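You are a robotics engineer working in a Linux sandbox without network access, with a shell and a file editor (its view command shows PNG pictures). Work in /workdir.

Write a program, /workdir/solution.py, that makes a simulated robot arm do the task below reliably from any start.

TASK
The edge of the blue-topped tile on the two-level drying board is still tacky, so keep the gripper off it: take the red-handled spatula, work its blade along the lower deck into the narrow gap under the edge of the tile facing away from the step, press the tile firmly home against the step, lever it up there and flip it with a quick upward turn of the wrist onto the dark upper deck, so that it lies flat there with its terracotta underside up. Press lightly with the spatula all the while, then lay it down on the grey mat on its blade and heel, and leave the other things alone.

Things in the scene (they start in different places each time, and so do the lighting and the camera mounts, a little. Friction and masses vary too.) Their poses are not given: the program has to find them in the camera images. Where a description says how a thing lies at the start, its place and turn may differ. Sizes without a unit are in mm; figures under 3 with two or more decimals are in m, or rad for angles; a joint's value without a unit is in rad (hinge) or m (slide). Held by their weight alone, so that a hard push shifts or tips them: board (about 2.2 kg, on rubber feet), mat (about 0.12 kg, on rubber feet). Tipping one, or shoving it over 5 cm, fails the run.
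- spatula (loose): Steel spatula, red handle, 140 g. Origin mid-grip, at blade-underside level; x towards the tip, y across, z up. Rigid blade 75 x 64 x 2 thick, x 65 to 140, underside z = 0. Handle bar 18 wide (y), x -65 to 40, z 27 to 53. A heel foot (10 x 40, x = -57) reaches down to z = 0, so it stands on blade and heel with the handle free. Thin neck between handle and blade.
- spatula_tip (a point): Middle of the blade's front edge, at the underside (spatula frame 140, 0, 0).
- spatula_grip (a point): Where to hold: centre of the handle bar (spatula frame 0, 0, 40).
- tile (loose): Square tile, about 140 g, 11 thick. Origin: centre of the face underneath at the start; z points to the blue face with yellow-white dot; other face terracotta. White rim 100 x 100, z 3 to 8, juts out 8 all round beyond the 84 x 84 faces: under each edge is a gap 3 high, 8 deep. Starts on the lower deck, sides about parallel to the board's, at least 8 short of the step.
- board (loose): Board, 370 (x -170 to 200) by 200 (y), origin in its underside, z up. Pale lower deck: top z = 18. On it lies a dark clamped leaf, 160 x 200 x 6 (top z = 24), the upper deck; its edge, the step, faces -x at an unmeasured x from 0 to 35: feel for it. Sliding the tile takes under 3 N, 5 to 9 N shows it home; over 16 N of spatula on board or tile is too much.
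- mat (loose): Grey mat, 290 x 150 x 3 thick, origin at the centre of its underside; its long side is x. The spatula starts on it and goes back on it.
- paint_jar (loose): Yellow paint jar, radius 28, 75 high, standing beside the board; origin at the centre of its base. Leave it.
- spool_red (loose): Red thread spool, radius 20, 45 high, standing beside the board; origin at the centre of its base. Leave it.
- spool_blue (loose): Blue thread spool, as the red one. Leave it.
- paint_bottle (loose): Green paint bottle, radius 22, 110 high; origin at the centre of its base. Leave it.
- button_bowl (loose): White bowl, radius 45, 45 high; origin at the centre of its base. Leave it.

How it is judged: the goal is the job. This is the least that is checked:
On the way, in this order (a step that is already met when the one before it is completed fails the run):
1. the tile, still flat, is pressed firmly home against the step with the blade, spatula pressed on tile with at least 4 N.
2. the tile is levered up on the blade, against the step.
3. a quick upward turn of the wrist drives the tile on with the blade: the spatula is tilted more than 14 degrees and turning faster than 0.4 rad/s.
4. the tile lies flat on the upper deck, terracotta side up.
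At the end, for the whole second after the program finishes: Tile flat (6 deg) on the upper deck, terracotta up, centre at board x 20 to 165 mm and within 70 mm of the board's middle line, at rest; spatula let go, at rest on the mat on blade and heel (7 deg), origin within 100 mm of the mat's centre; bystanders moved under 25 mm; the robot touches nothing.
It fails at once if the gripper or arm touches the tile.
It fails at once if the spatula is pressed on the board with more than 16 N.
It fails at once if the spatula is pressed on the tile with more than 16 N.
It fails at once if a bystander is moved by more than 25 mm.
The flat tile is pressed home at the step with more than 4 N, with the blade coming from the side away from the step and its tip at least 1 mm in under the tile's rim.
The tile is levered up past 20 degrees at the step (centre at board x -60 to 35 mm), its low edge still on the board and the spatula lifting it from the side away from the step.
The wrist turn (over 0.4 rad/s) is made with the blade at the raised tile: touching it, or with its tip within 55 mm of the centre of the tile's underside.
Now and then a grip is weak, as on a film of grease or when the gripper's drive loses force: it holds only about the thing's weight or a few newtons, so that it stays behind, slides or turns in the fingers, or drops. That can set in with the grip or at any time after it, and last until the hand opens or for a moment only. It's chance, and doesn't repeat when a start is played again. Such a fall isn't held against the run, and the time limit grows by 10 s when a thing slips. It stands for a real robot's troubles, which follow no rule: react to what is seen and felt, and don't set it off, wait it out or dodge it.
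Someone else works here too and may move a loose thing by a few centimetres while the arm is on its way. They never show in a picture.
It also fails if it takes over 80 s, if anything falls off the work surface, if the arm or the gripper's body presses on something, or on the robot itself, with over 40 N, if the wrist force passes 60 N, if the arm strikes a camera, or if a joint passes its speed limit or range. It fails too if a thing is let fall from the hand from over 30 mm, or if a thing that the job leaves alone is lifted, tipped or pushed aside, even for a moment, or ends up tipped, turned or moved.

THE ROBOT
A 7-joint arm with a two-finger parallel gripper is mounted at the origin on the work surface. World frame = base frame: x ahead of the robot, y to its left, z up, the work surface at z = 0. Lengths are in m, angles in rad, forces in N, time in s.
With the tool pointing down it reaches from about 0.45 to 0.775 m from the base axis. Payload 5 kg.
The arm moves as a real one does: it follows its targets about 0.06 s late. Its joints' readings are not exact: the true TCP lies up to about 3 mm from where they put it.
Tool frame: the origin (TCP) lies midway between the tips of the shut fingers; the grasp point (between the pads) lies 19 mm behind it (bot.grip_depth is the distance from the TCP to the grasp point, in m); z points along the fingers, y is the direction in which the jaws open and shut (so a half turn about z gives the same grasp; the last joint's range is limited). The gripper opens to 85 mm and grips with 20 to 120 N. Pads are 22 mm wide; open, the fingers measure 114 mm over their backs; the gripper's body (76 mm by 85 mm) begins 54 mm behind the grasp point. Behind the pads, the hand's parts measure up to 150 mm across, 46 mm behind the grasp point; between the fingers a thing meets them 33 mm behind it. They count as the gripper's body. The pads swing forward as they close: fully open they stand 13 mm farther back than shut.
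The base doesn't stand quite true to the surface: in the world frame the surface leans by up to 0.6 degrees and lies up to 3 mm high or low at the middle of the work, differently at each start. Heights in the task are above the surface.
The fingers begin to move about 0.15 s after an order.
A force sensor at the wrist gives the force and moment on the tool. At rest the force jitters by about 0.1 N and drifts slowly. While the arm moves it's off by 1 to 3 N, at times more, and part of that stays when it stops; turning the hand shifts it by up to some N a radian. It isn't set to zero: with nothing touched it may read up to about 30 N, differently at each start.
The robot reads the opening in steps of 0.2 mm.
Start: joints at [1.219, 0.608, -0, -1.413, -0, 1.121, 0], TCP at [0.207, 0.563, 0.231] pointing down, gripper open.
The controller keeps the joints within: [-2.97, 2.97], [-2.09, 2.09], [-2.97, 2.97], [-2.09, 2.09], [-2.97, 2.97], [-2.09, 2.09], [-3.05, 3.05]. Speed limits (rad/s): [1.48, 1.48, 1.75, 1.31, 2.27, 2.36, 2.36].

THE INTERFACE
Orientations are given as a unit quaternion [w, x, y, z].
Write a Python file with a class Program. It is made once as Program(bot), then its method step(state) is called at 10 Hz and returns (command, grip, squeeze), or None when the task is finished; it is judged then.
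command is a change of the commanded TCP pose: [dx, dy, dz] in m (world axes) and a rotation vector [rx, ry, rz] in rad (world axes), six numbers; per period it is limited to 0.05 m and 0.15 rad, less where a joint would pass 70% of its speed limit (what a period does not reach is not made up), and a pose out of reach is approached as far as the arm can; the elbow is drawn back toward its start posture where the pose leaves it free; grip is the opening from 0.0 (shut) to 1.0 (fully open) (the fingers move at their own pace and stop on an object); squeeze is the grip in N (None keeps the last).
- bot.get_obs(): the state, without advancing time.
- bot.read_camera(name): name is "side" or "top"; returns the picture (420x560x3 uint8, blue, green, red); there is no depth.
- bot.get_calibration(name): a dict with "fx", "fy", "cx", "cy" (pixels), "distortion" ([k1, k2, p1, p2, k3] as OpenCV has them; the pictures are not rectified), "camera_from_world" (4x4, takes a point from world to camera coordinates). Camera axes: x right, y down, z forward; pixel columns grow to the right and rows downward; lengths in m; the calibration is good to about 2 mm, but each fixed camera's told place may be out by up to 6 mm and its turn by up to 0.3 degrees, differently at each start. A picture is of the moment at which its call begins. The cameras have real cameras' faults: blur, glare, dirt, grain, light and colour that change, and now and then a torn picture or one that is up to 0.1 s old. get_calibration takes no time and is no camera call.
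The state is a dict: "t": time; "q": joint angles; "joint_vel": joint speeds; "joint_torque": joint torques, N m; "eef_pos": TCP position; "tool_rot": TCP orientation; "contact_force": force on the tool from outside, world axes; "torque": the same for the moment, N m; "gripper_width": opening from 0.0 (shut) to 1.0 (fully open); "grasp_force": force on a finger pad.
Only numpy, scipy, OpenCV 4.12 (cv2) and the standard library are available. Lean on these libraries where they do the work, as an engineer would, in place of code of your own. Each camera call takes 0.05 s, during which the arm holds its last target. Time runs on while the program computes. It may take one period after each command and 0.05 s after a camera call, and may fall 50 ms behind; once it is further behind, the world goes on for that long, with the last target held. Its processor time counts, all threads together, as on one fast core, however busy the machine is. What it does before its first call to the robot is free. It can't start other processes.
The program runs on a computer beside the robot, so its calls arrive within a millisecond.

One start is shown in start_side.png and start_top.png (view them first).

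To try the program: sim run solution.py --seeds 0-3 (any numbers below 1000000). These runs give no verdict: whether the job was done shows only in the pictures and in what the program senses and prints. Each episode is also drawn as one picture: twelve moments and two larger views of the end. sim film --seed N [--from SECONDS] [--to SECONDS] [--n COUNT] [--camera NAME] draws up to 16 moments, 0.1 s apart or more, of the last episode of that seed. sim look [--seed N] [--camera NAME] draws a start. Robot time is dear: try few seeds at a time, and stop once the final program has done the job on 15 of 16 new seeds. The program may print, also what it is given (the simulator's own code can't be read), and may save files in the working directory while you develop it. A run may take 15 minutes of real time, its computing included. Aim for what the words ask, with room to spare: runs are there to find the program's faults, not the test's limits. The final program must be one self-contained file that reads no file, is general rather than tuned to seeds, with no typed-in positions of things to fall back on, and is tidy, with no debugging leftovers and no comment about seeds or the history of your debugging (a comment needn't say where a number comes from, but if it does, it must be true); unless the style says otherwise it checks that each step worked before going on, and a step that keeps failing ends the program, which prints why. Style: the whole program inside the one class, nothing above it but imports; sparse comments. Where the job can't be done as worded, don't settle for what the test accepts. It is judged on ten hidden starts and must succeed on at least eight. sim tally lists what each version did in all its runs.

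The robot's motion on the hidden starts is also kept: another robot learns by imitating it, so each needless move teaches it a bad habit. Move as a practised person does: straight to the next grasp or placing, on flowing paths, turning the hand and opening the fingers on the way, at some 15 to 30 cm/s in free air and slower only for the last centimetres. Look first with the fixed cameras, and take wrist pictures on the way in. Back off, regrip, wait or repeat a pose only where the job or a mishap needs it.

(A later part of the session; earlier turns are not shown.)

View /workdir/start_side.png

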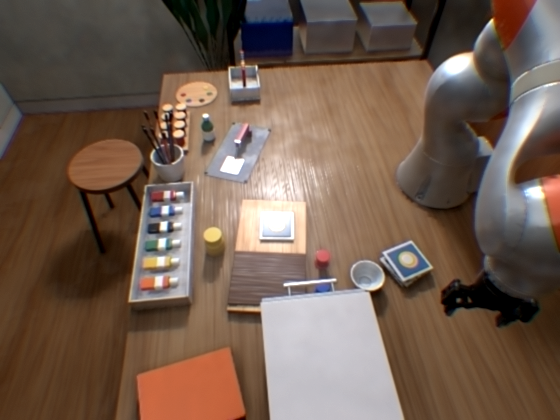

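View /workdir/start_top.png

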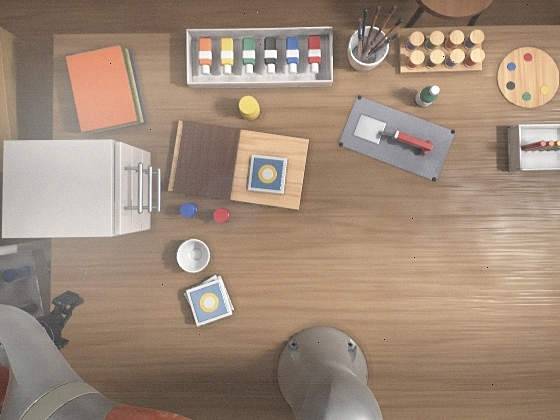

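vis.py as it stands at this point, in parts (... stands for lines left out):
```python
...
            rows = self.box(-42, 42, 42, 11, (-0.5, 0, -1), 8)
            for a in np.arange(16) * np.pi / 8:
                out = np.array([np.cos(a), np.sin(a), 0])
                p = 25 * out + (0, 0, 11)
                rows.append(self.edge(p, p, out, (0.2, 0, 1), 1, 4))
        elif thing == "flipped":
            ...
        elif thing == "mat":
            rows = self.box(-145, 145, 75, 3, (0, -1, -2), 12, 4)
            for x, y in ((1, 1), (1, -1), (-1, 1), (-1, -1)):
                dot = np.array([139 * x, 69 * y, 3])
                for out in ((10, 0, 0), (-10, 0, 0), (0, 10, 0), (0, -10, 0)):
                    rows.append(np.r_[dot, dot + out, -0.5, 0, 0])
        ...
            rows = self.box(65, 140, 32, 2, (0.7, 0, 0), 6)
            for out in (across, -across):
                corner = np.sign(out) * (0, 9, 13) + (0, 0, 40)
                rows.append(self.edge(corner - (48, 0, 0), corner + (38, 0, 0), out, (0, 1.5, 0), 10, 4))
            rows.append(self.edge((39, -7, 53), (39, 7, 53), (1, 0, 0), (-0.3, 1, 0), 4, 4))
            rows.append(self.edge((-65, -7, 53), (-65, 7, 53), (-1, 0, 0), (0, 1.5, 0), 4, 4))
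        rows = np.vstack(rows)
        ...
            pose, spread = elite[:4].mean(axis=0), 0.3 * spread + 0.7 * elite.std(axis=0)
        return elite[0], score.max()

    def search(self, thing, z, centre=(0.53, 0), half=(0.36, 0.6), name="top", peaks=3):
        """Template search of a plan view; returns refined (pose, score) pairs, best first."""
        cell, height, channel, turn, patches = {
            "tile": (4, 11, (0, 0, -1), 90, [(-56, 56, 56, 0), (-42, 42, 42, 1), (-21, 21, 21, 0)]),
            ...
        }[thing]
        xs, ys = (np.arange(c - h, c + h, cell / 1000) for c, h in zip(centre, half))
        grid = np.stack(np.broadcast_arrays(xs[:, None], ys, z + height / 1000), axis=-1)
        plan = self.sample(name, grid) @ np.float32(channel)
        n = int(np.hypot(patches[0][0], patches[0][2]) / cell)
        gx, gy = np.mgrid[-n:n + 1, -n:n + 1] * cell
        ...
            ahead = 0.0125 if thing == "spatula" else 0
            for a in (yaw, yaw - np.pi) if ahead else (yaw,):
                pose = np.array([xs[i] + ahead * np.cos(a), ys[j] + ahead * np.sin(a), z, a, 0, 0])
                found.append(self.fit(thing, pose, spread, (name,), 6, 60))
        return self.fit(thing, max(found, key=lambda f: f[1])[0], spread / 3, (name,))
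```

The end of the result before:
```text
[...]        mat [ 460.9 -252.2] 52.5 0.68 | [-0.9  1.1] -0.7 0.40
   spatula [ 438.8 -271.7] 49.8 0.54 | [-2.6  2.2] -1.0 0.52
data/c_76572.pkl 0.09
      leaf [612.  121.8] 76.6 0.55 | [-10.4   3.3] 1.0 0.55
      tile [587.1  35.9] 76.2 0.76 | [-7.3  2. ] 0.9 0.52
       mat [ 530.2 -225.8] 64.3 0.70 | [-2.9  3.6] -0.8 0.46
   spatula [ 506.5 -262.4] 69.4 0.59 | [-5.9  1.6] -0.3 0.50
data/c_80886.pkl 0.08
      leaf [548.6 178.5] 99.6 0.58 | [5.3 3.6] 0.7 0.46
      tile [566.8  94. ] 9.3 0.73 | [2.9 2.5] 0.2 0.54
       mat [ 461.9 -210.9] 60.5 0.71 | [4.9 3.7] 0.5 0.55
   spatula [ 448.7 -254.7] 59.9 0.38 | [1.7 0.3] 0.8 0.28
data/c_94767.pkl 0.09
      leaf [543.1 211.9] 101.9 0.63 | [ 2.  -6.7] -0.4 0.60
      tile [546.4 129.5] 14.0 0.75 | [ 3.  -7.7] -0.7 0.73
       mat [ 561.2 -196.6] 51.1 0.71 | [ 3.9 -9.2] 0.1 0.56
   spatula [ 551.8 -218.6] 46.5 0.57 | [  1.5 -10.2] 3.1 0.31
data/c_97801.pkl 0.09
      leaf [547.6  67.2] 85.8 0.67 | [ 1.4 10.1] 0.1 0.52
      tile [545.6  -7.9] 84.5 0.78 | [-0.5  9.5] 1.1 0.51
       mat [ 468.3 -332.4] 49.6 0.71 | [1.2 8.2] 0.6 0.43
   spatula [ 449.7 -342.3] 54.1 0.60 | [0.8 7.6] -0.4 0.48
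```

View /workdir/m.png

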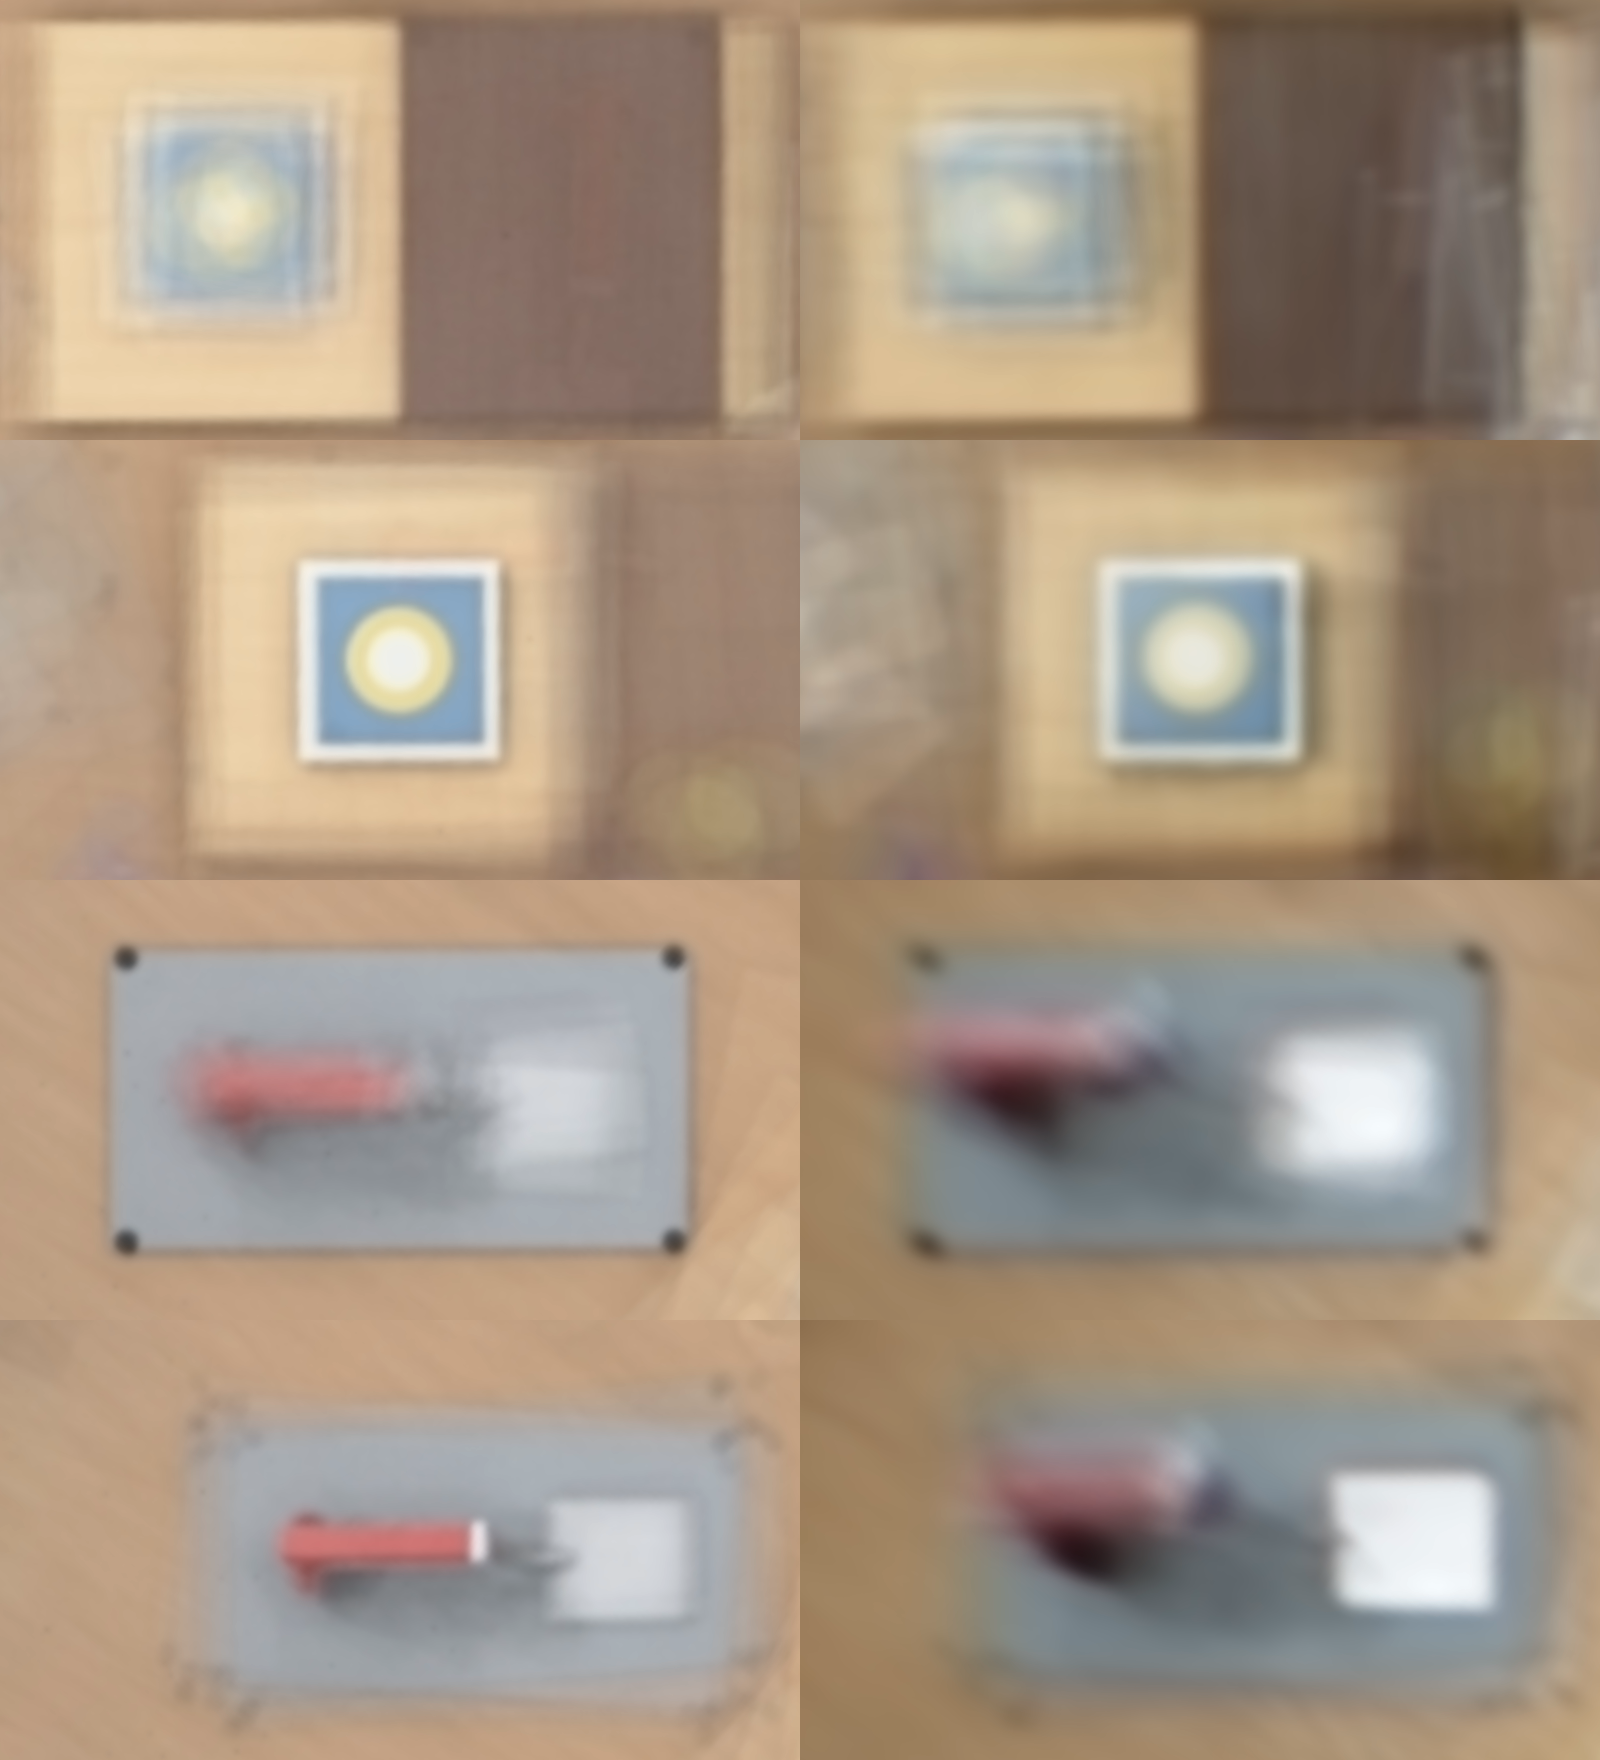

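```bash
cd /workdir; python3 - <<'E'
s=open('vis.py').read()
s=s.replace("p = 25 * out","p = 26.5 * out").replace("139 * x, 69 * y","137 * x, 71 * y").replace("(39, -7, 53), (39, 7, 53)","(32, -7, 53), (32, 7, 53)").replace("corner + (38, 0, 0)","corner + (31, 0, 0)")
s=s.replace('name="top", peaks=3','peaks=3').replace("returns refined (pose, score) pairs, best first","returns the refined pose and its score")
s=s.replace("plan = self.sample(name, grid) @","plan = sum(self.sample(name, grid) for name in self.cal) @")
s=s.replace("spread, (name,), 6, 60)","spread, rounds=6, count=60)").replace("spread / 3, (name,))","spread / 3)")
s+='''
    def register(self, mat, tile):
        """Warp both calibrations so that the cameras agree at the mat and at the tile."""
        spread = (0.004, 0.005, 0, 0.01, 0, 0)
        gaps = [self.fit(thing, pose, spread, ("top",))[0][:3] - self.fit(thing, pose, spread, ("side",))[0][:3]
                for thing, pose in (("mat", mat), ("tile", tile))]
        gaps = np.clip(gaps, -0.02, 0.02)
        line = tile[:3] - mat[:3]
        slope = np.outer(gaps[1] - gaps[0], line) / (line @ line)
        warp = np.zeros((4, 4))
        warp[:3] = np.c_[slope, gaps[0] - slope @ mat[:3]]
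        for name, share in (("top", 0.4), ("side", -0.6)):
            cal = self.cal[name]
            cal["camera_from_world"] = cal["camera_from_world"] @ (np.eye(4) + share * warp)
'''
open('vis.py','w').write(s)
E
cat > mot.py <<'E'
import cv2
import numpy as np
from scipy.interpolate import BSpline
from scipy.spatial.transform import Rotation as Rot


class Program:
    TIP = np.array([0.140, 0, 0])
    GRIP = np.array([0, 0, 0.040])
    DECK, MAT = 0.018, 0.003
    RAKE = np.radians(3)
    SQUEEZE = 110.0

    def __init__(self, bot):
        cv2.setNumThreads(1)
        cv2.cvtColor(np.zeros((2, 2, 3), np.uint8), cv2.COLOR_BGR2Lab)
        self.bot = bot
        self.rng = np.random.default_rng(0)
        self.cal = {name: dict(bot.get_calibration(name)) for name in ("top", "side")}
        self.image = {}
        self.opening = 1.0
        self.script = self.job()

    def step(self, state):
        self.state = state
        return next(self.script, None)

    def note(self,*a): pass

    @staticmethod
    def turn(pose):
        return Rot.from_euler("ZYX", pose[3:])

    def tool(self):
        return np.array(self.state["eef_pos"]), Rot.from_quat(self.state["tool_rot"], scalar_first=True)

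    def held(self, tool):
        turn = tool[1] * self.hold[1].inv()
        return np.r_[tool[0] - turn.apply(self.hold[0]), turn.as_euler("ZYX")]

    def tip_pose(self, tip, yaw, pitch):
        pose = np.r_[tip, yaw, pitch, 0]
        pose[:3] -= self.turn(pose).apply(self.TIP)
        return pose

    def command(self, pose):
        turn = self.turn(pose)
        pos, rot = pose[:3] + turn.apply(self.hold[0]), turn * self.hold[1]
        change = np.r_[pos - self.target[0], (rot * self.target[1].inv()).as_rotvec()]
        self.target = pos, rot
        return change, self.opening, self.SQUEEZE

    def wait(self, periods):
        for _ in range(periods):
            yield np.zeros(6), self.opening, self.SQUEEZE

    def move(self, *poses, speed=0.28):
        points = np.array([self.held(self.target), *poses])
        points[:, 3] = np.unwrap(points[:, 3])
        k = min(2, len(points) - 1)
        knots = np.r_[[0] * k, np.linspace(0, 1, len(points) - k + 1), [1] * k]
        path = BSpline(knots, points, k)(np.linspace(0, 1, 200))
        ds = np.linalg.norm(np.diff(path, axis=0) * (1, 1, 1, 0.25, 0.35, 0.35), axis=1) + 1e-9
        s = np.r_[0, np.cumsum(ds)]
        v = np.minimum(speed, np.sqrt(2 * 0.6 * np.minimum(s, s[-1] - s)))
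        t = np.r_[0, np.cumsum(2 * ds / (v[1:] + v[:-1]))]
        for now in np.linspace(0, t[-1], int(np.ceil(t[-1] / 0.1)) + 1)[1:]:
            yield self.command(np.array([np.interp(now, t, column) for column in path.T]))

    def job(self):
        up=lambda p,h: p+np.array([0,0,h,0,0,0])
        self.target = self.tool()
        self.look(frames=3)
        leaf,_=self.search('leaf',self.DECK)
        u=self.turn(leaf).apply((1,0,0))
        tile,_=self.search('tile',self.DECK,leaf[:2]-.08*u[:2],(.13,.13),1)
        mat,_=self.search('mat',0)
        self.register(mat,tile)
        sp,_=self.search('spatula',self.MAT)
        lean=Rot.from_euler('YX',(0,np.pi))
        self.hold=self.GRIP+lean.apply((0,0,self.bot.grip_depth)),lean
        a=self.held(self.target)
        mid=np.linspace(a,up(sp,.14),5)[1:]
        for m in mid[:-1]: m[:2]*=max(1,.47/np.hypot(*m[:2]))
        self.note('go',sp,leaf,tile)
        self.opening=.75
        yield from self.move(*mid,up(sp,.05))
        self.look(); self.note('pre',self.search('spatula',self.MAT,sp[:2],(.13,.13),1))
        yield from self.move(sp,speed=.12)
        self.opening=0; self.note('close')
        yield from self.wait(10)
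        self.note('carry')
        yaw=leaf[3]
        tip=tile[:3]-.068*u+(0,0,.02)
        hover=self.tip_pose(tip,yaw,self.RAKE)
        yield from self.move(up(sp,.05),up(hover,.01),hover)
        yield from self.wait(1)
        self.look(); self.note('hover',hover,self.fit('spatula',hover,(.004,.004,.003,.01,.03,0)),self.search('tile',self.DECK,leaf[:2]-.08*u[:2],(.13,.13),1))
        tip[2]-=.012
        yield from self.move(self.tip_pose(tip,yaw,self.RAKE),speed=.05)
        yield from self.wait(2)
        F=lambda:np.array(self.state['contact_force'])
        f0=F();self.note('down')
        for i in range(40):
            tip[2]-=.0005
            yield self.command(self.tip_pose(tip,yaw,self.RAKE))
            if (F()-f0)[2]>2.5:break
        yield from self.wait(3)
        self.note('slide')
        for i in range(200):
            left=(leaf[:3]-tip)@u-.092
            tip+=u*(.003 if left>.012 else .0005)
            yield self.command(self.tip_pose(tip,yaw,self.RAKE))
            if (f0-F())@u>6.5 or left<-.012:break
        yield from self.wait(3)
        self.look();self.note('lever',left)
        home=tip.copy()
        def arc(th,pitch):
            th=np.radians(th);c,s=np.cos(th),np.sin(th)
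            x=92-(95*c+5*s); z=95*s+max(3*c-8*s,0)-2
            return self.tip_pose(home+u*x/1000+(0,0,z/1000),yaw,np.radians(pitch))
        for th in (0,1,3,6,10,15,20,25,30,35,40,45,50):
            yield self.command(arc(th,3-th/10))
        self.note('flip')
        for th,p in((57,-4),(67,-9),(80,-16),(93,-22),(101,-23),(104,-23)):
            yield self.command(arc(th,p))
        self.note('back')
        a=self.held(self.target)
        b=up(sp,.05)
        yield from self.move(up((a+b)/2,.02),b,up(sp,.008))
        self.look();self.note('place')
        f0=F();p=up(sp,.008)
        for i in range(20):
            p[2]-=.001
            yield self.command(p)
            if (F()-f0)[2]>2.5:break
        self.opening=.7;self.note('open')
        yield from self.wait(6)
        yield from self.move(up(p,.1))
        self.look()

E
cat > dbg_tail.py <<'E'

import pickle,time
_Base=Program
np.set_printoptions(precision=4,suppress=True,linewidth=200)
class Program(_Base):
    def __init__(s,bot):
        s.log=[];s.shots=[];s.notes=[];super().__init__(bot)
    def note(s,*a):
        print('%.1f'%s.state['t'],*a);s.notes.append((len(s.log),a[0]))
    def look(s,*a,**k):
        super().look(*a,**k);s.shots.append((s.state['t'],dict(s.image)))
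    def step(s,st):
        r=super().step(st);s.log.append((st,s.target[0].copy()))
        if r is None:
            shots=[(t,{n:i.astype(np.uint8) for n,i in d.items()}) for t,d in s.shots]
            f='/workdir/data/r_%d.pkl'%(abs(s.log[0][0]['contact_force'][0])*1e4);print(f)
            pickle.dump(dict(log=s.log,shots=shots,notes=s.notes,cal=s.cal),open(f,'wb'))
        return r
E
cat > build.sh <<'E'
(cat mot.py; tail -n +7 vis.py) > solution.py; cat solution.py dbg_tail.py > dbg.py
E
sh build.sh; sim run dbg.py --seeds 3
```

```text
seed 3: ran (21.42 s, 0.12 s of it while the program computed)
  peaks (forces smoothed over 0.04 s; joint_speed as a share of its limit): {'wrist_N': 49.84, 'joint_speed': 0.48}
  printed:
    0.0 go [ 0.4387 -0.2692  0.003   0.8662  0.      0.    ] [0.5309 0.0872 0.018  1.6134 0.     0.    ] [0.5352 0.0135 0.018  1.6384 0.     0.    ]
    4.3 pre (array([ 0.4569, -0.247 ,  0.003 ,  0.8612,  0.    ,  0.    ]), np.float32(0.2979375))
    5.1 close
    6.1 carry
    7.6 hover [ 0.5441 -0.1941  0.0453  1.6134  0.0524  0.    ] (array([ 0.5435, -0.1949,  0.0504,  1.5946,  0.1039,  0.    ]), np.float32(0.49399564)) (array([0.5352, 0.013 , 0.018 , 1.6326, 0.    , 0.    ]), np.float32(0.5803836))
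    8.3 down
    10.2 slide
    13.6 lever 0.002387680756082214
    15.0 flip
    15.6 back
    17.5 place
    18.5 open
    /workdir/data/r_42259.pkl
seed 3 drawn, picture: /workdir/pics/film_13_3.png
1 run
```

View /workdir/pics/film_13_3.png

```bash
cd /workdir; cat > show.py <<'E'
import pickle,sys,numpy as np,cv2
np.set_printoptions(precision=2,suppress=True,linewidth=200,floatmode='fixed',sign=' ')
d=pickle.load(open(f'data/r_{sys.argv[1]}.pkl','rb'));a,b=map(float,sys.argv[2:4]);N=dict(d['notes'])
f0=None
for i,(s,tg) in enumerate(d['log']):
    if a<=s['t']<=b:
        if f0 is None:f0=s['contact_force'];m0=s['torque']
        print('%.2f'%s['t'],s['eef_pos']*1e3,(d['log'][i-1][1]-s['eef_pos'])*1e3,'F',s['contact_force']-f0,'M',s['torque']-m0,'%.1f %.0f'%(s['gripper_width']*85,s['grasp_force']),N.get(i,''))
rows=[np.hstack([cv2.resize(cv2.cvtColor(im[n],cv2.COLOR_Lab2BGR)[r],None,fx=1.8,fy=1.8,interpolation=cv2.INTER_CUBIC) for n,r in(('top',np.s_[80:300,150:470]),('side',np.s_[90:310,180:360]))]) for t,im in d['shots']]
for r,(t,_) in zip(rows,d['shots']):cv2.putText(r,'%.1f'%t,(5,25),0,.8,(0,255,0),2)
rows=rows[-10:]
if len(rows)%2:rows.append(0*rows[0])
cv2.imwrite('m.png',np.vstack([np.hstack(rows[i:i+2]) for i in range(0,len(rows),2)]))
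E
python3 show.py 42259 4 19
```

View /workdir/m.png

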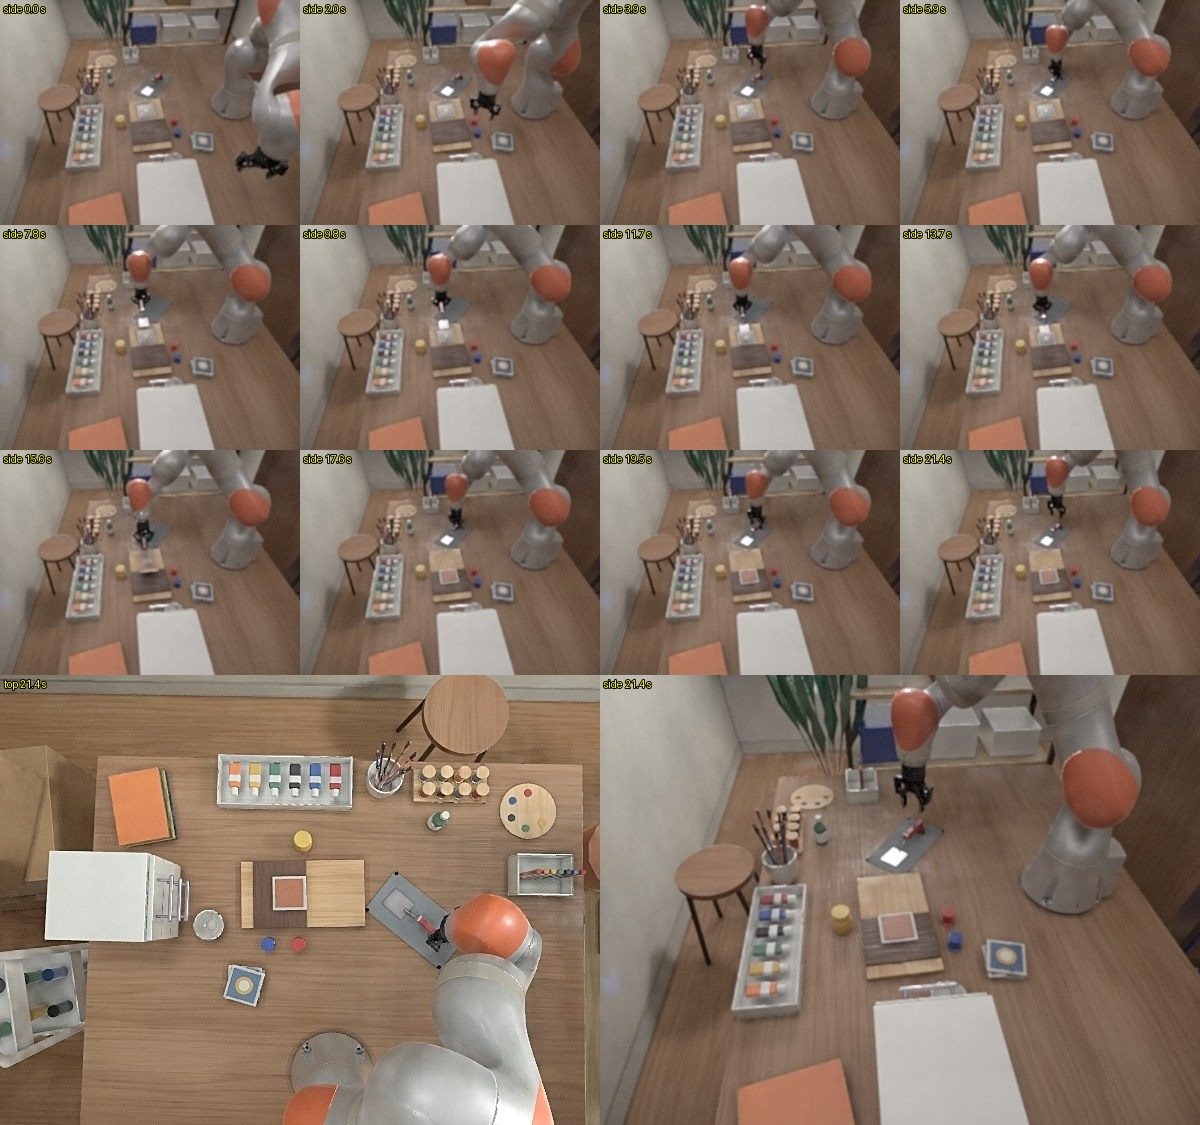

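```text
4.03 [ 439.36 -264.22  110.05] [-0.34 -2.51 -9.09] F [ 0.00  0.00  0.00] M [ 0.00  0.00  0.00] 63.7 0 
4.12 [ 438.75 -267.97   92.86] [ 0.02 -0.77 -6.60] F [-0.02  0.77 -0.32] M [ 0.01  0.00 -0.01] 63.7 0 
4.22 [ 438.56 -269.01   81.37] [ 0.15 -0.17 -3.80] F [ 0.11  1.03 -0.17] M [ 0.02 -0.02 -0.00] 63.7 0 
4.33 [ 438.55 -269.16   75.63] [ 0.15 -0.06 -1.33] F [-0.62  0.83 -0.63] M [ 0.01 -0.00 -0.00] 63.7 0 pre
4.53 [ 438.74 -269.24   73.06] [-0.04  0.03 -1.09] F [-0.77  0.94  0.85] M [ 0.01 -0.00 -0.01] 63.7 0 
4.62 [ 438.84 -269.29   68.31] [-0.13  0.08 -3.32] F [-0.90  1.71  0.72] M [ 0.02 -0.01 -0.01] 63.7 0 
4.72 [ 438.80 -269.28   59.43] [-0.10  0.06 -4.84] F [-0.33  1.56  0.13] M [ 0.02 -0.01 -0.00] 63.7 0 
4.83 [ 438.75 -269.24   48.89] [-0.04  0.03 -4.88] F [-0.73  1.88 -0.04] M [ 0.03 -0.01  0.01] 63.7 0 
4.92 [ 438.74 -269.23   38.38] [-0.03  0.02 -4.77] F [ 0.02  0.96 -0.88] M [ 0.02 -0.01 -0.01] 63.7 0 
5.03 [ 438.66 -269.18   29.78] [ 0.04 -0.03 -3.15] F [ 0.35  0.88 -0.49] M [ 0.03  0.01 -0.01] 63.7 0 
5.12 [ 438.58 -269.15   25.23] [ 0.13 -0.06 -0.93] F [ 0.09  0.97 -0.11] M [ 0.03 -0.01 -0.00] 63.7 0 close
5.22 [ 438.64 -269.19   24.21] [ 0.07 -0.02  0.09] F [-0.38  1.17 -0.28] M [ 0.02 -0.01  0.00] 63.7 0 
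5.33 [ 438.69 -269.21   24.28] [ 0.01 -0.00  0.02] F [-0.15  1.31 -0.37] M [ 0.02 -0.01 -0.01] 58.0 0 
5.42 [ 438.71 -269.21   24.29] [-0.01 -0.00  0.01] F [-0.42  1.44 -0.31] M [ 0.01 -0.01  0.01] 43.2 0 
5.53 [ 438.72 -269.21   24.31] [-0.02  0.00 -0.01] F [-0.07  1.21 -0.31] M [ 0.02  0.01 -0.01] 28.2 0 
5.62 [ 438.77 -269.29   24.46] [-0.07  0.08 -0.16] F [-3.23  2.74 15.77] M [ 0.41  0.59 -0.01] 16.0 107 
5.72 [ 438.78 -269.27   24.52] [-0.08  0.06 -0.22] F [-2.26  1.96 11.26] M [ 0.24  0.37 -0.04] 16.0 107 
5.83 [ 438.79 -269.28   24.52] [-0.08  0.06 -0.22] F [-2.34  2.58 11.10] M [ 0.26  0.37 -0.03] 16.0 107 
5.92 [ 438.78 -269.27   24.52] [-0.08  0.05 -0.22] F [-2.41  2.44 11.19] M [ 0.30  0.35 -0.04] 16.0 107 
6.03 [ 438.78 -269.27   24.52] [-0.08  0.06 -0.22] F [-2.26  2.49 11.36] M [ 0.31  0.34 -0.04] 16.0 107 
6.12 [ 438.78 -269.26   24.52] [-0.07  0.05 -0.22] F [-2.19  2.67 11.17] M [ 0.32  0.34 -0.04] 16.0 107 carry
6.22 [ 438.69 -269.16   25.84] [ 0.06 -0.02  1.35] F [-0.81  1.09 -1.85] M [ 0.03 -0.00 -0.01] 16.0 107 
6.33 [ 438.99 -268.77   31.58] [ 0.49  0.11  4.07] F [-0.91  1.35 -1.83] M [ 0.02 -0.02 -0.00] 16.0 107 
6.42 [ 441.05 -267.39   42.23] [ 1.68  1.05  5.90] F [-0.15  0.56 -2.18] M [ 0.00  0.00 -0.01] 16.0 107 
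6.53 [ 446.62 -263.58   54.60] [ 3.53  2.57  5.62] F [-1.84  0.75 -2.01] M [ 0.00  0.01 -0.01] 16.0 107 
6.62 [ 456.20 -256.82   64.91] [ 5.19  3.88  3.91] F [-0.34  2.09 -0.71] M [ 0.02 -0.00 -0.01] 16.0 107 
6.72 [ 468.24 -248.18   71.37] [ 5.69  4.27  2.00] F [ 0.15  1.58 -1.57] M [ 0.02 -0.02 -0.01] 16.0 107 
6.83 [ 480.86 -239.02   74.43] [ 5.74  4.26  0.80] F [-0.83  0.77 -2.00] M [ 0.03 -0.01  0.00] 16.0 107 
6.92 [ 493.50 -229.83   75.42] [ 5.77  4.25  0.14] F [-0.20  1.00 -1.30] M [ 0.04 -0.02 -0.00] 16.0 107 
7.03 [ 506.15 -220.64   75.48] [ 5.77  4.24 -0.05] F [ 0.62 -0.05 -1.76] M [ 0.05 -0.02 -0.01] 16.0 107 
7.12 [ 518.37 -211.73   75.02] [ 5.40  3.93 -0.29] F [ 0.46  1.16 -2.81] M [ 0.06 -0.02 -0.00] 16.0 107 
7.22 [ 528.85 -204.06   74.00] [ 4.16  2.99 -0.57] F [ 0.49  1.35 -1.83] M [ 0.10 -0.03 -0.01] 16.0 107 
7.33 [ 536.62 -198.37   72.35] [ 2.93  2.06 -0.85] F [-0.58  0.62 -1.07] M [ 0.09 -0.01 -0.01] 16.0 107 
7.42 [ 541.66 -194.70   70.02] [ 1.64  1.12 -1.20] F [-0.48  1.70 -1.58] M [ 0.10 -0.01 -0.00] 16.0 107 
7.53 [ 543.75 -193.17   67.56] [ 0.30  0.13 -0.96] F [ 0.09  1.16 -1.76] M [ 0.11 -0.02 -0.00] 16.0 107 
7.62 [ 543.99 -192.94   66.48] [ 0.06 -0.09  0.12] F [-0.23  0.86 -1.59] M [ 0.09 -0.01 -0.02] 16.0 107 hover
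7.83 [ 544.06 -193.04   65.54] [-0.01  0.01 -0.90] F [-0.48  0.72 -1.00] M [ 0.08 -0.00 -0.01] 16.0 107 
7.92 [ 544.09 -193.04   62.48] [-0.04  0.00 -1.88] F [-0.70  0.91 -0.66] M [ 0.11 -0.02 -0.02] 16.0 107 
8.03 [ 544.01 -193.03   58.37] [ 0.03 -0.01 -1.82] F [-0.87  1.23 -0.50] M [ 0.11 -0.01 -0.02] 16.0 107 
8.12 [ 543.94 -192.99   55.39] [ 0.10 -0.05 -0.79] F [-0.61  0.76 -1.16] M [ 0.09  0.00 -0.00] 16.0 107 
8.22 [ 543.95 -193.00   54.48] [ 0.10 -0.04  0.12] F [-0.64  0.93 -1.76] M [ 0.10 -0.01 -0.01] 16.0 107 
8.32 [ 544.00 -193.03   54.54] [ 0.05 -0.01  0.06] F [-0.64  0.90 -1.72] M [ 0.10  0.01 -0.02] 16.0 107 down
8.43 [ 544.03 -193.03   54.30] [ 0.02 -0.01 -0.20] F [-0.44  0.61 -1.43] M [ 0.08 -0.00 -0.01] 16.0 107 
8.53 [ 544.01 -193.04   53.78] [ 0.04  0.00 -0.19] F [-0.48  0.97 -1.76] M [ 0.08 -0.01  0.00] 16.0 107 
8.62 [ 544.00 -193.01   53.28] [ 0.04 -0.02 -0.18] F [-0.48  1.27 -1.70] M [ 0.10  0.00 -0.00] 16.0 107 
8.72 [ 544.01 -193.00   52.78] [ 0.04 -0.04 -0.18] F [-0.43  1.35 -1.58] M [ 0.09  0.00 -0.01] 16.0 107 
8.82 [ 544.01 -193.00   52.27] [ 0.04 -0.04 -0.18] F [-0.88  1.39 -1.62] M [ 0.10 -0.00 -0.01] 16.0 107 
8.93 [ 543.99 -193.04   51.77] [ 0.06  0.00 -0.17] F [-0.56  1.21 -1.56] M [ 0.10 -0.00 -0.02] 16.0 107 
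9.03 [ 544.02 -193.02   51.29] [ 0.02 -0.02 -0.19] F [-0.32  1.45 -1.56] M [ 0.10 -0.02 -0.03] 16.0 107 
9.12 [ 544.02 -193.02   50.79] [ 0.03 -0.02 -0.19] F [-0.43  1.24 -1.49] M [ 0.10 -0.01 -0.02] 16.0 107 
9.22 [ 544.02 -193.01   50.29] [ 0.03 -0.03 -0.19] F [-0.57  1.38 -1.46] M [ 0.10 -0.01 -0.01] 16.0 107 
9.32 [ 544.01 -193.02   49.78] [ 0.04 -0.02 -0.18] F [-0.95  1.21 -1.26] M [ 0.10 -0.01 -0.02] 16.0 107 
9.43 [ 544.00 -193.03   49.27] [ 0.05 -0.01 -0.18] F [-0.97  1.28 -1.29] M [ 0.09  0.00 -0.02] 16.0 107 
9.53 [ 544.02 -193.02   48.79] [ 0.03 -0.02 -0.19] F [-0.71  1.04 -1.18] M [ 0.10 -0.01 -0.03] 16.0 107 
9.62 [ 544.00 -193.03   48.28] [ 0.04 -0.01 -0.18] F [-0.54  1.35 -1.26] M [ 0.10 -0.01 -0.01] 16.0 107 
9.72 [ 544.00 -193.01   47.77] [ 0.04 -0.02 -0.17] F [-0.60  1.15 -1.15] M [ 0.11 -0.01 -0.02] 16.0 107 
9.82 [ 544.01 -193.03   47.29] [ 0.03 -0.00 -0.19] F [-0.64  1.02 -0.42] M [ 0.17 -0.01 -0.01] 16.0 108 
9.93 [ 544.05 -193.04   46.84] [ 0.00  0.00 -0.24] F [-0.63  0.67  1.11] M [ 0.26 -0.00  0.01] 16.0 108 
10.03 [ 544.05 -193.06   46.62] [-0.00  0.02 -0.02] F [-0.86  0.53  1.81] M [ 0.33 -0.01  0.02] 16.0 108 
10.12 [ 544.08 -193.05   46.64] [-0.03  0.02 -0.04] F [-0.82  0.68  1.77] M [ 0.32  0.02  0.01] 16.0 108 
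10.22 [ 544.06 -193.07   46.64] [-0.02  0.03 -0.04] F [-0.77  0.79  1.98] M [ 0.32  0.02  0.03] 16.0 108 slide
10.32 [ 544.01 -191.56   46.64] [-0.09  1.52 -0.04] F [-1.07  0.10  1.52] M [ 0.30 -0.06 -0.02] 16.0 108 
10.43 [ 543.90 -188.47   46.65] [-0.10  1.43 -0.05] F [-1.36  0.31  1.13] M [ 0.32 -0.07 -0.02] 16.0 108 
10.53 [ 543.78 -185.47   46.65] [-0.11  1.43 -0.05] F [-0.92  0.62  1.56] M [ 0.30 -0.06 -0.03] 16.0 108 
10.62 [ 543.65 -182.46   46.65] [-0.12  1.42 -0.05] F [-0.58  0.10  0.75] M [ 0.33 -0.06 -0.02] 16.0 108 
10.72 [ 543.52 -179.46   46.66] [-0.12  1.41 -0.06] F [-0.02  0.32  0.84] M [ 0.32 -0.07 -0.02] 16.0 108 
10.82 [ 543.39 -176.46   46.65] [-0.11  1.41 -0.06] F [-0.98  0.78  1.81] M [ 0.32 -0.05 -0.02] 16.0 108 
10.93 [ 543.26 -173.47   46.65] [-0.11  1.41 -0.05] F [-0.84  0.52  1.96] M [ 0.33 -0.07 -0.02] 16.0 108 
11.03 [ 543.13 -170.47   46.65] [-0.11  1.41 -0.06] F [-0.54 -0.70  1.94] M [ 0.12 -0.03  0.04] 16.0 108 
11.12 [ 543.02 -167.51   46.67] [-0.12  1.45 -0.07] F [-0.46  0.11  1.43] M [ 0.16 -0.03  0.01] 16.0 108 
11.22 [ 542.91 -164.52   46.67] [-0.14  1.45 -0.07] F [-0.77 -0.21  2.16] M [ 0.19 -0.08 -0.02] 16.0 108 
11.32 [ 542.78 -161.52   46.66] [-0.13  1.46 -0.06] F [-0.75 -0.30  1.22] M [ 0.20 -0.05 -0.02] 16.0 108 
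11.43 [ 542.65 -158.52   46.67] [-0.14  1.45 -0.07] F [-0.62 -0.23  1.56] M [ 0.20 -0.07 -0.01] 16.0 108 
11.53 [ 542.51 -155.54   46.66] [-0.13  1.47 -0.07] F [-0.72 -0.12  1.70] M [ 0.21 -0.07 -0.02] 16.0 108 
11.62 [ 542.47 -153.78   46.67] [-0.10  0.20 -0.07] F [-0.70  0.21  1.71] M [ 0.21 -0.07 -0.03] 16.0 108 
11.72 [ 542.42 -153.38   46.67] [-0.08  0.31 -0.07] F [-0.73 -0.21  1.91] M [ 0.19 -0.06 -0.02] 16.0 108 
11.82 [ 542.40 -152.89   46.66] [-0.07  0.32 -0.07] F [-0.72 -0.30  1.65] M [ 0.20 -0.05 -0.01] 16.0 108 
11.93 [ 542.38 -152.40   46.68] [-0.08  0.33 -0.08] F [-0.50 -0.08  1.79] M [ 0.20 -0.07 -0.02] 16.0 108 
12.03 [ 542.36 -151.89   46.67] [-0.08  0.32 -0.07] F [-0.70 -0.26  1.78] M [ 0.21 -0.06 -0.03] 16.0 108 
12.12 [ 542.35 -151.40   46.68] [-0.09  0.33 -0.08] F [-0.61 -0.17  1.78] M [ 0.19 -0.07 -0.01] 16.0 108 
12.22 [ 542.32 -150.88   46.66] [-0.08  0.30 -0.07] F [-0.73 -0.14  1.92] M [ 0.19 -0.08 -0.02] 16.0 108 
12.32 [ 542.30 -150.40   46.66] [-0.08  0.32 -0.07] F [-0.29 -0.32  1.68] M [ 0.20 -0.09 -0.03] 16.0 108 
12.43 [ 542.27 -149.90   46.67] [-0.08  0.33 -0.07] F [-0.50 -0.61  1.97] M [ 0.21 -0.07 -0.02] 16.0 108 
12.53 [ 542.26 -149.39   46.68] [-0.08  0.32 -0.08] F [-0.78 -0.26  1.86] M [ 0.19 -0.07 -0.01] 16.0 108 
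12.62 [ 542.24 -148.89   46.67] [-0.09  0.32 -0.07] F [-0.59 -0.44  1.69] M [ 0.21 -0.07 -0.02] 16.0 108 
12.72 [ 542.23 -148.40   46.68] [-0.10  0.32 -0.08] F [-0.54 -0.17  1.79] M [ 0.20 -0.06 -0.02] 16.0 108 
12.82 [ 542.19 -147.89   46.67] [-0.08  0.32 -0.07] F [-0.72 -0.26  1.90] M [ 0.19 -0.07 -0.02] 16.0 108 
12.93 [ 542.18 -147.38   46.67] [-0.09  0.31 -0.08] F [-0.62 -0.21  1.60] M [ 0.19 -0.07 -0.03] 16.0 108 
13.03 [ 542.15 -146.89   46.67] [-0.08  0.31 -0.07] F [-0.41 -0.14  1.75] M [ 0.20 -0.07 -0.01] 16.0 108 
13.12 [ 542.13 -146.39   46.67] [-0.09  0.32 -0.07] F [-0.90 -0.40  1.88] M [ 0.21 -0.05 -0.01] 16.0 108 
13.22 [ 542.16 -146.05   46.72] [-0.14  0.48 -0.12] F [-0.47 -3.71  3.00] M [-0.53 -0.10  0.01] 16.0 108 
13.32 [ 542.20 -145.89   46.78] [-0.19  0.81 -0.18] F [-0.45 -7.76  4.21] M [-1.43 -0.11  0.07] 16.0 108 
13.43 [ 542.20 -145.86   46.83] [-0.20  0.78 -0.23] F [-0.55 -8.56  4.26] M [-1.58 -0.09  0.09] 16.0 108 
13.53 [ 542.20 -145.86   46.84] [-0.20  0.78 -0.24] F [-0.27 -8.55  4.22] M [-1.56 -0.08  0.10] 16.0 108 
13.62 [ 542.21 -145.87   46.84] [-0.20  0.79 -0.24] F [-0.34 -8.58  4.31] M [-1.56 -0.08  0.10] 16.0 108 lever
13.82 [ 542.13 -146.78   47.20] [ 0.00 -1.29  0.40] F [-0.25  1.63 -0.18] M [ 0.38 -0.03 -0.01] 16.0 108 
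13.93 [ 542.09 -148.17   48.24] [ 0.04 -0.03  0.64] F [-0.41  1.32 -2.42] M [ 0.01 -0.04 -0.02] 16.0 107 
14.03 [ 542.06 -148.26   50.15] [ 0.08 -0.09  1.27] F [-1.09  1.42 -2.14] M [-0.04 -0.04 -0.02] 16.0 107 
14.12 [ 542.07 -148.34   53.38] [ 0.07 -0.03  1.84] F [-1.27  1.39 -2.44] M [-0.10 -0.03 -0.01] 16.0 107 
14.22 [ 542.04 -148.15   57.83] [ 0.08  0.17  2.41] F [-0.30  0.34 -2.27] M [-0.09 -0.04 -0.02] 16.0 107 
14.32 [ 542.02 -147.39   63.46] [ 0.06  0.55  2.91] F [-0.39  0.92 -2.44] M [-0.12 -0.04 -0.02] 16.0 107 
14.43 [ 541.99 -145.85   69.52] [ 0.01  0.88  2.80] F [-0.13  0.53 -1.96] M [-0.14 -0.04 -0.01] 16.0 107 
14.53 [ 541.87 -143.66   75.68] [ 0.02  1.25  2.99] F [-0.57  1.28 -2.40] M [-0.18 -0.02  0.01] 16.0 107 
14.62 [ 541.78 -140.72   81.94] [-0.03  1.56  2.86] F [-0.45  0.25 -2.42] M [-0.21 -0.03  0.00] 16.0 107 
14.72 [ 541.63 -137.13   87.88] [-0.05  1.86  2.69] F [-1.10  0.60 -1.63] M [-0.20 -0.01  0.01] 16.0 107 
14.82 [ 541.45 -132.90   93.42] [-0.06  2.16  2.50] F [-0.63  0.30 -1.75] M [-0.21 -0.02  0.00] 16.0 107 
14.93 [ 541.25 -128.00   98.51] [-0.07  2.37  2.29] F [-0.92  0.20 -2.00] M [-0.21 -0.02  0.01] 16.0 107 
15.03 [ 541.02 -122.61  103.14] [-0.09  2.65  2.04] F [-1.09 -0.21 -2.50] M [-0.19 -0.04 -0.01] 16.0 107 flip
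15.12 [ 540.78 -115.28  106.26] [-0.21  3.79  0.90] F [ 0.12  0.09 -0.29] M [-0.23 -0.02 -0.02] 16.0 108 
15.22 [ 540.27 -103.78  104.53] [-0.28  6.02 -1.95] F [-1.27 -0.16  0.59] M [-0.14 -0.06 -0.07] 16.0 108 
15.32 [539.46 -86.12  96.22] [-0.39  9.81 -4.78] F [-0.38  0.05  0.50] M [-0.11 -0.10 -0.11] 16.0 108 
15.43 [538.48 -63.63  83.87] [-0.43 11.36 -5.70] F [-0.16  1.12  0.29] M [-0.20 -0.05 -0.06] 16.0 108 
15.53 [537.39 -45.29  75.48] [ 0.07  6.84 -1.32] F [-0.10  0.62 -2.42] M [-0.55  0.00 -0.04] 16.0 107 
15.62 [537.13 -35.71  73.31] [ 0.11  2.16 -0.23] F [ 0.20  1.94 -0.90] M [-0.49 -0.02 -0.04] 16.0 108 back
15.72 [536.70 -34.47  73.19] [-0.38 -1.16  0.27] F [ 0.43  1.36 -1.29] M [-0.48 -0.03 -0.05] 16.0 108 
15.82 [535.07 -38.33  73.87] [-1.04 -2.49  0.51] F [-0.24  0.85 -1.81] M [-0.50 -0.01 -0.05] 16.0 108 
15.93 [531.87 -45.63  75.12] [-1.84 -4.27  0.82] F [ 0.06  0.81 -1.36] M [-0.49 -0.00 -0.05] 16.0 108 
16.02 [527.03 -56.69  76.95] [-2.59 -5.92  1.06] F [-0.58  0.59 -2.17] M [-0.47  0.00 -0.03] 16.0 108 
16.12 [520.64 -71.39  79.22] [-3.31 -7.51  1.23] F [-0.89  0.99 -2.12] M [-0.43  0.02 -0.05] 16.0 108 
16.23 [513.20 -88.54  81.62] [-3.57 -8.13  1.16] F [ 0.78  0.58 -0.36] M [-0.40  0.04 -0.03] 16.0 108 
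16.32 [ 505.52 -106.36   83.77] [-3.53 -8.09  0.97] F [-0.16  0.72 -1.61] M [-0.35  0.07 -0.05] 16.0 108 
16.43 [ 497.90 -124.09   85.47] [-3.48 -8.15  0.77] F [-2.05  0.73 -1.49] M [-0.32  0.08 -0.03] 16.0 108 
16.52 [ 490.37 -141.91   86.69] [-3.44 -8.12  0.51] F [-0.90  0.25 -1.96] M [-0.27  0.09 -0.03] 16.0 108 
16.62 [ 482.90 -159.74   87.30] [-3.41 -8.11  0.20] F [-1.02  1.78 -0.65] M [-0.22  0.09 -0.03] 16.0 108 
16.73 [ 475.53 -177.55   87.15] [-3.39 -8.12 -0.19] F [-0.30  0.43 -0.80] M [-0.18  0.09 -0.02] 16.0 108 
16.82 [ 468.23 -195.36   86.01] [-3.36 -8.12 -0.72] F [ 0.15  1.35 -2.70] M [-0.14  0.07 -0.02] 16.0 108 
16.93 [ 461.03 -213.11   83.49] [-3.32 -8.11 -1.47] F [-0.54  2.95 -0.85] M [-0.10  0.07 -0.00] 16.0 108 
17.02 [ 454.01 -230.71   78.84] [-3.28 -7.95 -2.69] F [-0.10  0.83 -0.66] M [-0.07  0.04 -0.01] 16.0 108 
17.12 [ 447.58 -246.95   71.12] [-2.85 -6.88 -4.32] F [ 0.07  1.25 -1.73] M [-0.02  0.02  0.00] 16.0 108 
17.23 [ 442.67 -259.37   60.40] [-1.83 -4.37 -5.53] F [ 0.48  0.67 -1.56] M [-0.02  0.00 -0.02] 16.0 108 
17.32 [ 439.89 -266.25   48.45] [-0.77 -1.88 -5.42] F [-0.06  0.16 -1.62] M [-0.00  0.00 -0.01] 16.0 108 
17.43 [ 438.79 -268.69   38.56] [-0.06 -0.46 -3.53] F [-1.07  0.50 -1.78] M [ 0.01  0.01 -0.01] 16.0 108 
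17.52 [ 438.54 -269.11   33.36] [ 0.17 -0.10 -1.06] F [-0.49  1.08 -2.26] M [ 0.03 -0.00 -0.00] 16.0 108 place
17.73 [ 438.69 -269.18   31.72] [ 0.01 -0.03 -0.42] F [ 0.21  1.14 -0.99] M [ 0.02 -0.02 -0.01] 16.0 108 
17.82 [ 438.67 -269.19   30.72] [ 0.03 -0.02 -0.42] F [-0.33  1.64 -1.55] M [ 0.03 -0.01 -0.01] 16.0 108 
17.93 [ 438.67 -269.18   29.72] [ 0.04 -0.03 -0.42] F [ 0.07  1.52 -1.10] M [ 0.01 -0.02 -0.01] 16.0 108 
18.02 [ 438.67 -269.20   28.73] [ 0.03 -0.01 -0.43] F [-0.25  0.95 -1.08] M [ 0.02  0.00 -0.01] 16.0 108 
18.12 [ 438.67 -269.20   27.72] [ 0.03 -0.01 -0.42] F [-0.39  0.79 -1.15] M [ 0.01 -0.02 -0.01] 16.0 108 
18.23 [ 438.67 -269.19   26.73] [ 0.03 -0.02 -0.43] F [ 0.28  0.75 -0.91] M [ 0.03 -0.01 -0.01] 16.0 108 
18.32 [ 438.67 -269.18   25.72] [ 0.03 -0.03 -0.42] F [ 0.27  1.01 -0.73] M [ 0.02 -0.01 -0.01] 16.0 108 
18.43 [ 438.67 -269.20   24.72] [ 0.04 -0.01 -0.42] F [-0.18  0.66 -1.01] M [ 0.03 -0.02 -0.00] 16.0 108 
18.52 [ 438.73 -269.27   24.20] [-0.03  0.06 -0.90] F [-9.12  5.41 42.87] M [ 1.02  1.80  0.03] 16.0 113 open
18.62 [ 438.76 -269.33   24.12] [-0.06  0.12 -0.82] F [-11.14   6.52  48.72] M [ 1.34  2.23  0.06] 16.0 115 
18.73 [ 438.89 -269.35   23.76] [-0.19  0.14 -0.46] F [ 0.30  1.01 -0.20] M [ 0.01 -0.01 -0.00] 21.9 0 
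18.82 [ 438.72 -269.22   23.34] [-0.02  0.01 -0.04] F [-0.04  0.96 -0.04] M [ 0.03 -0.01 -0.00] 36.7 0 
18.93 [ 438.73 -269.22   23.31] [-0.03  0.01 -0.01] F [-0.08  1.14  0.21] M [ 0.03 -0.01 -0.01] 51.5 0
```

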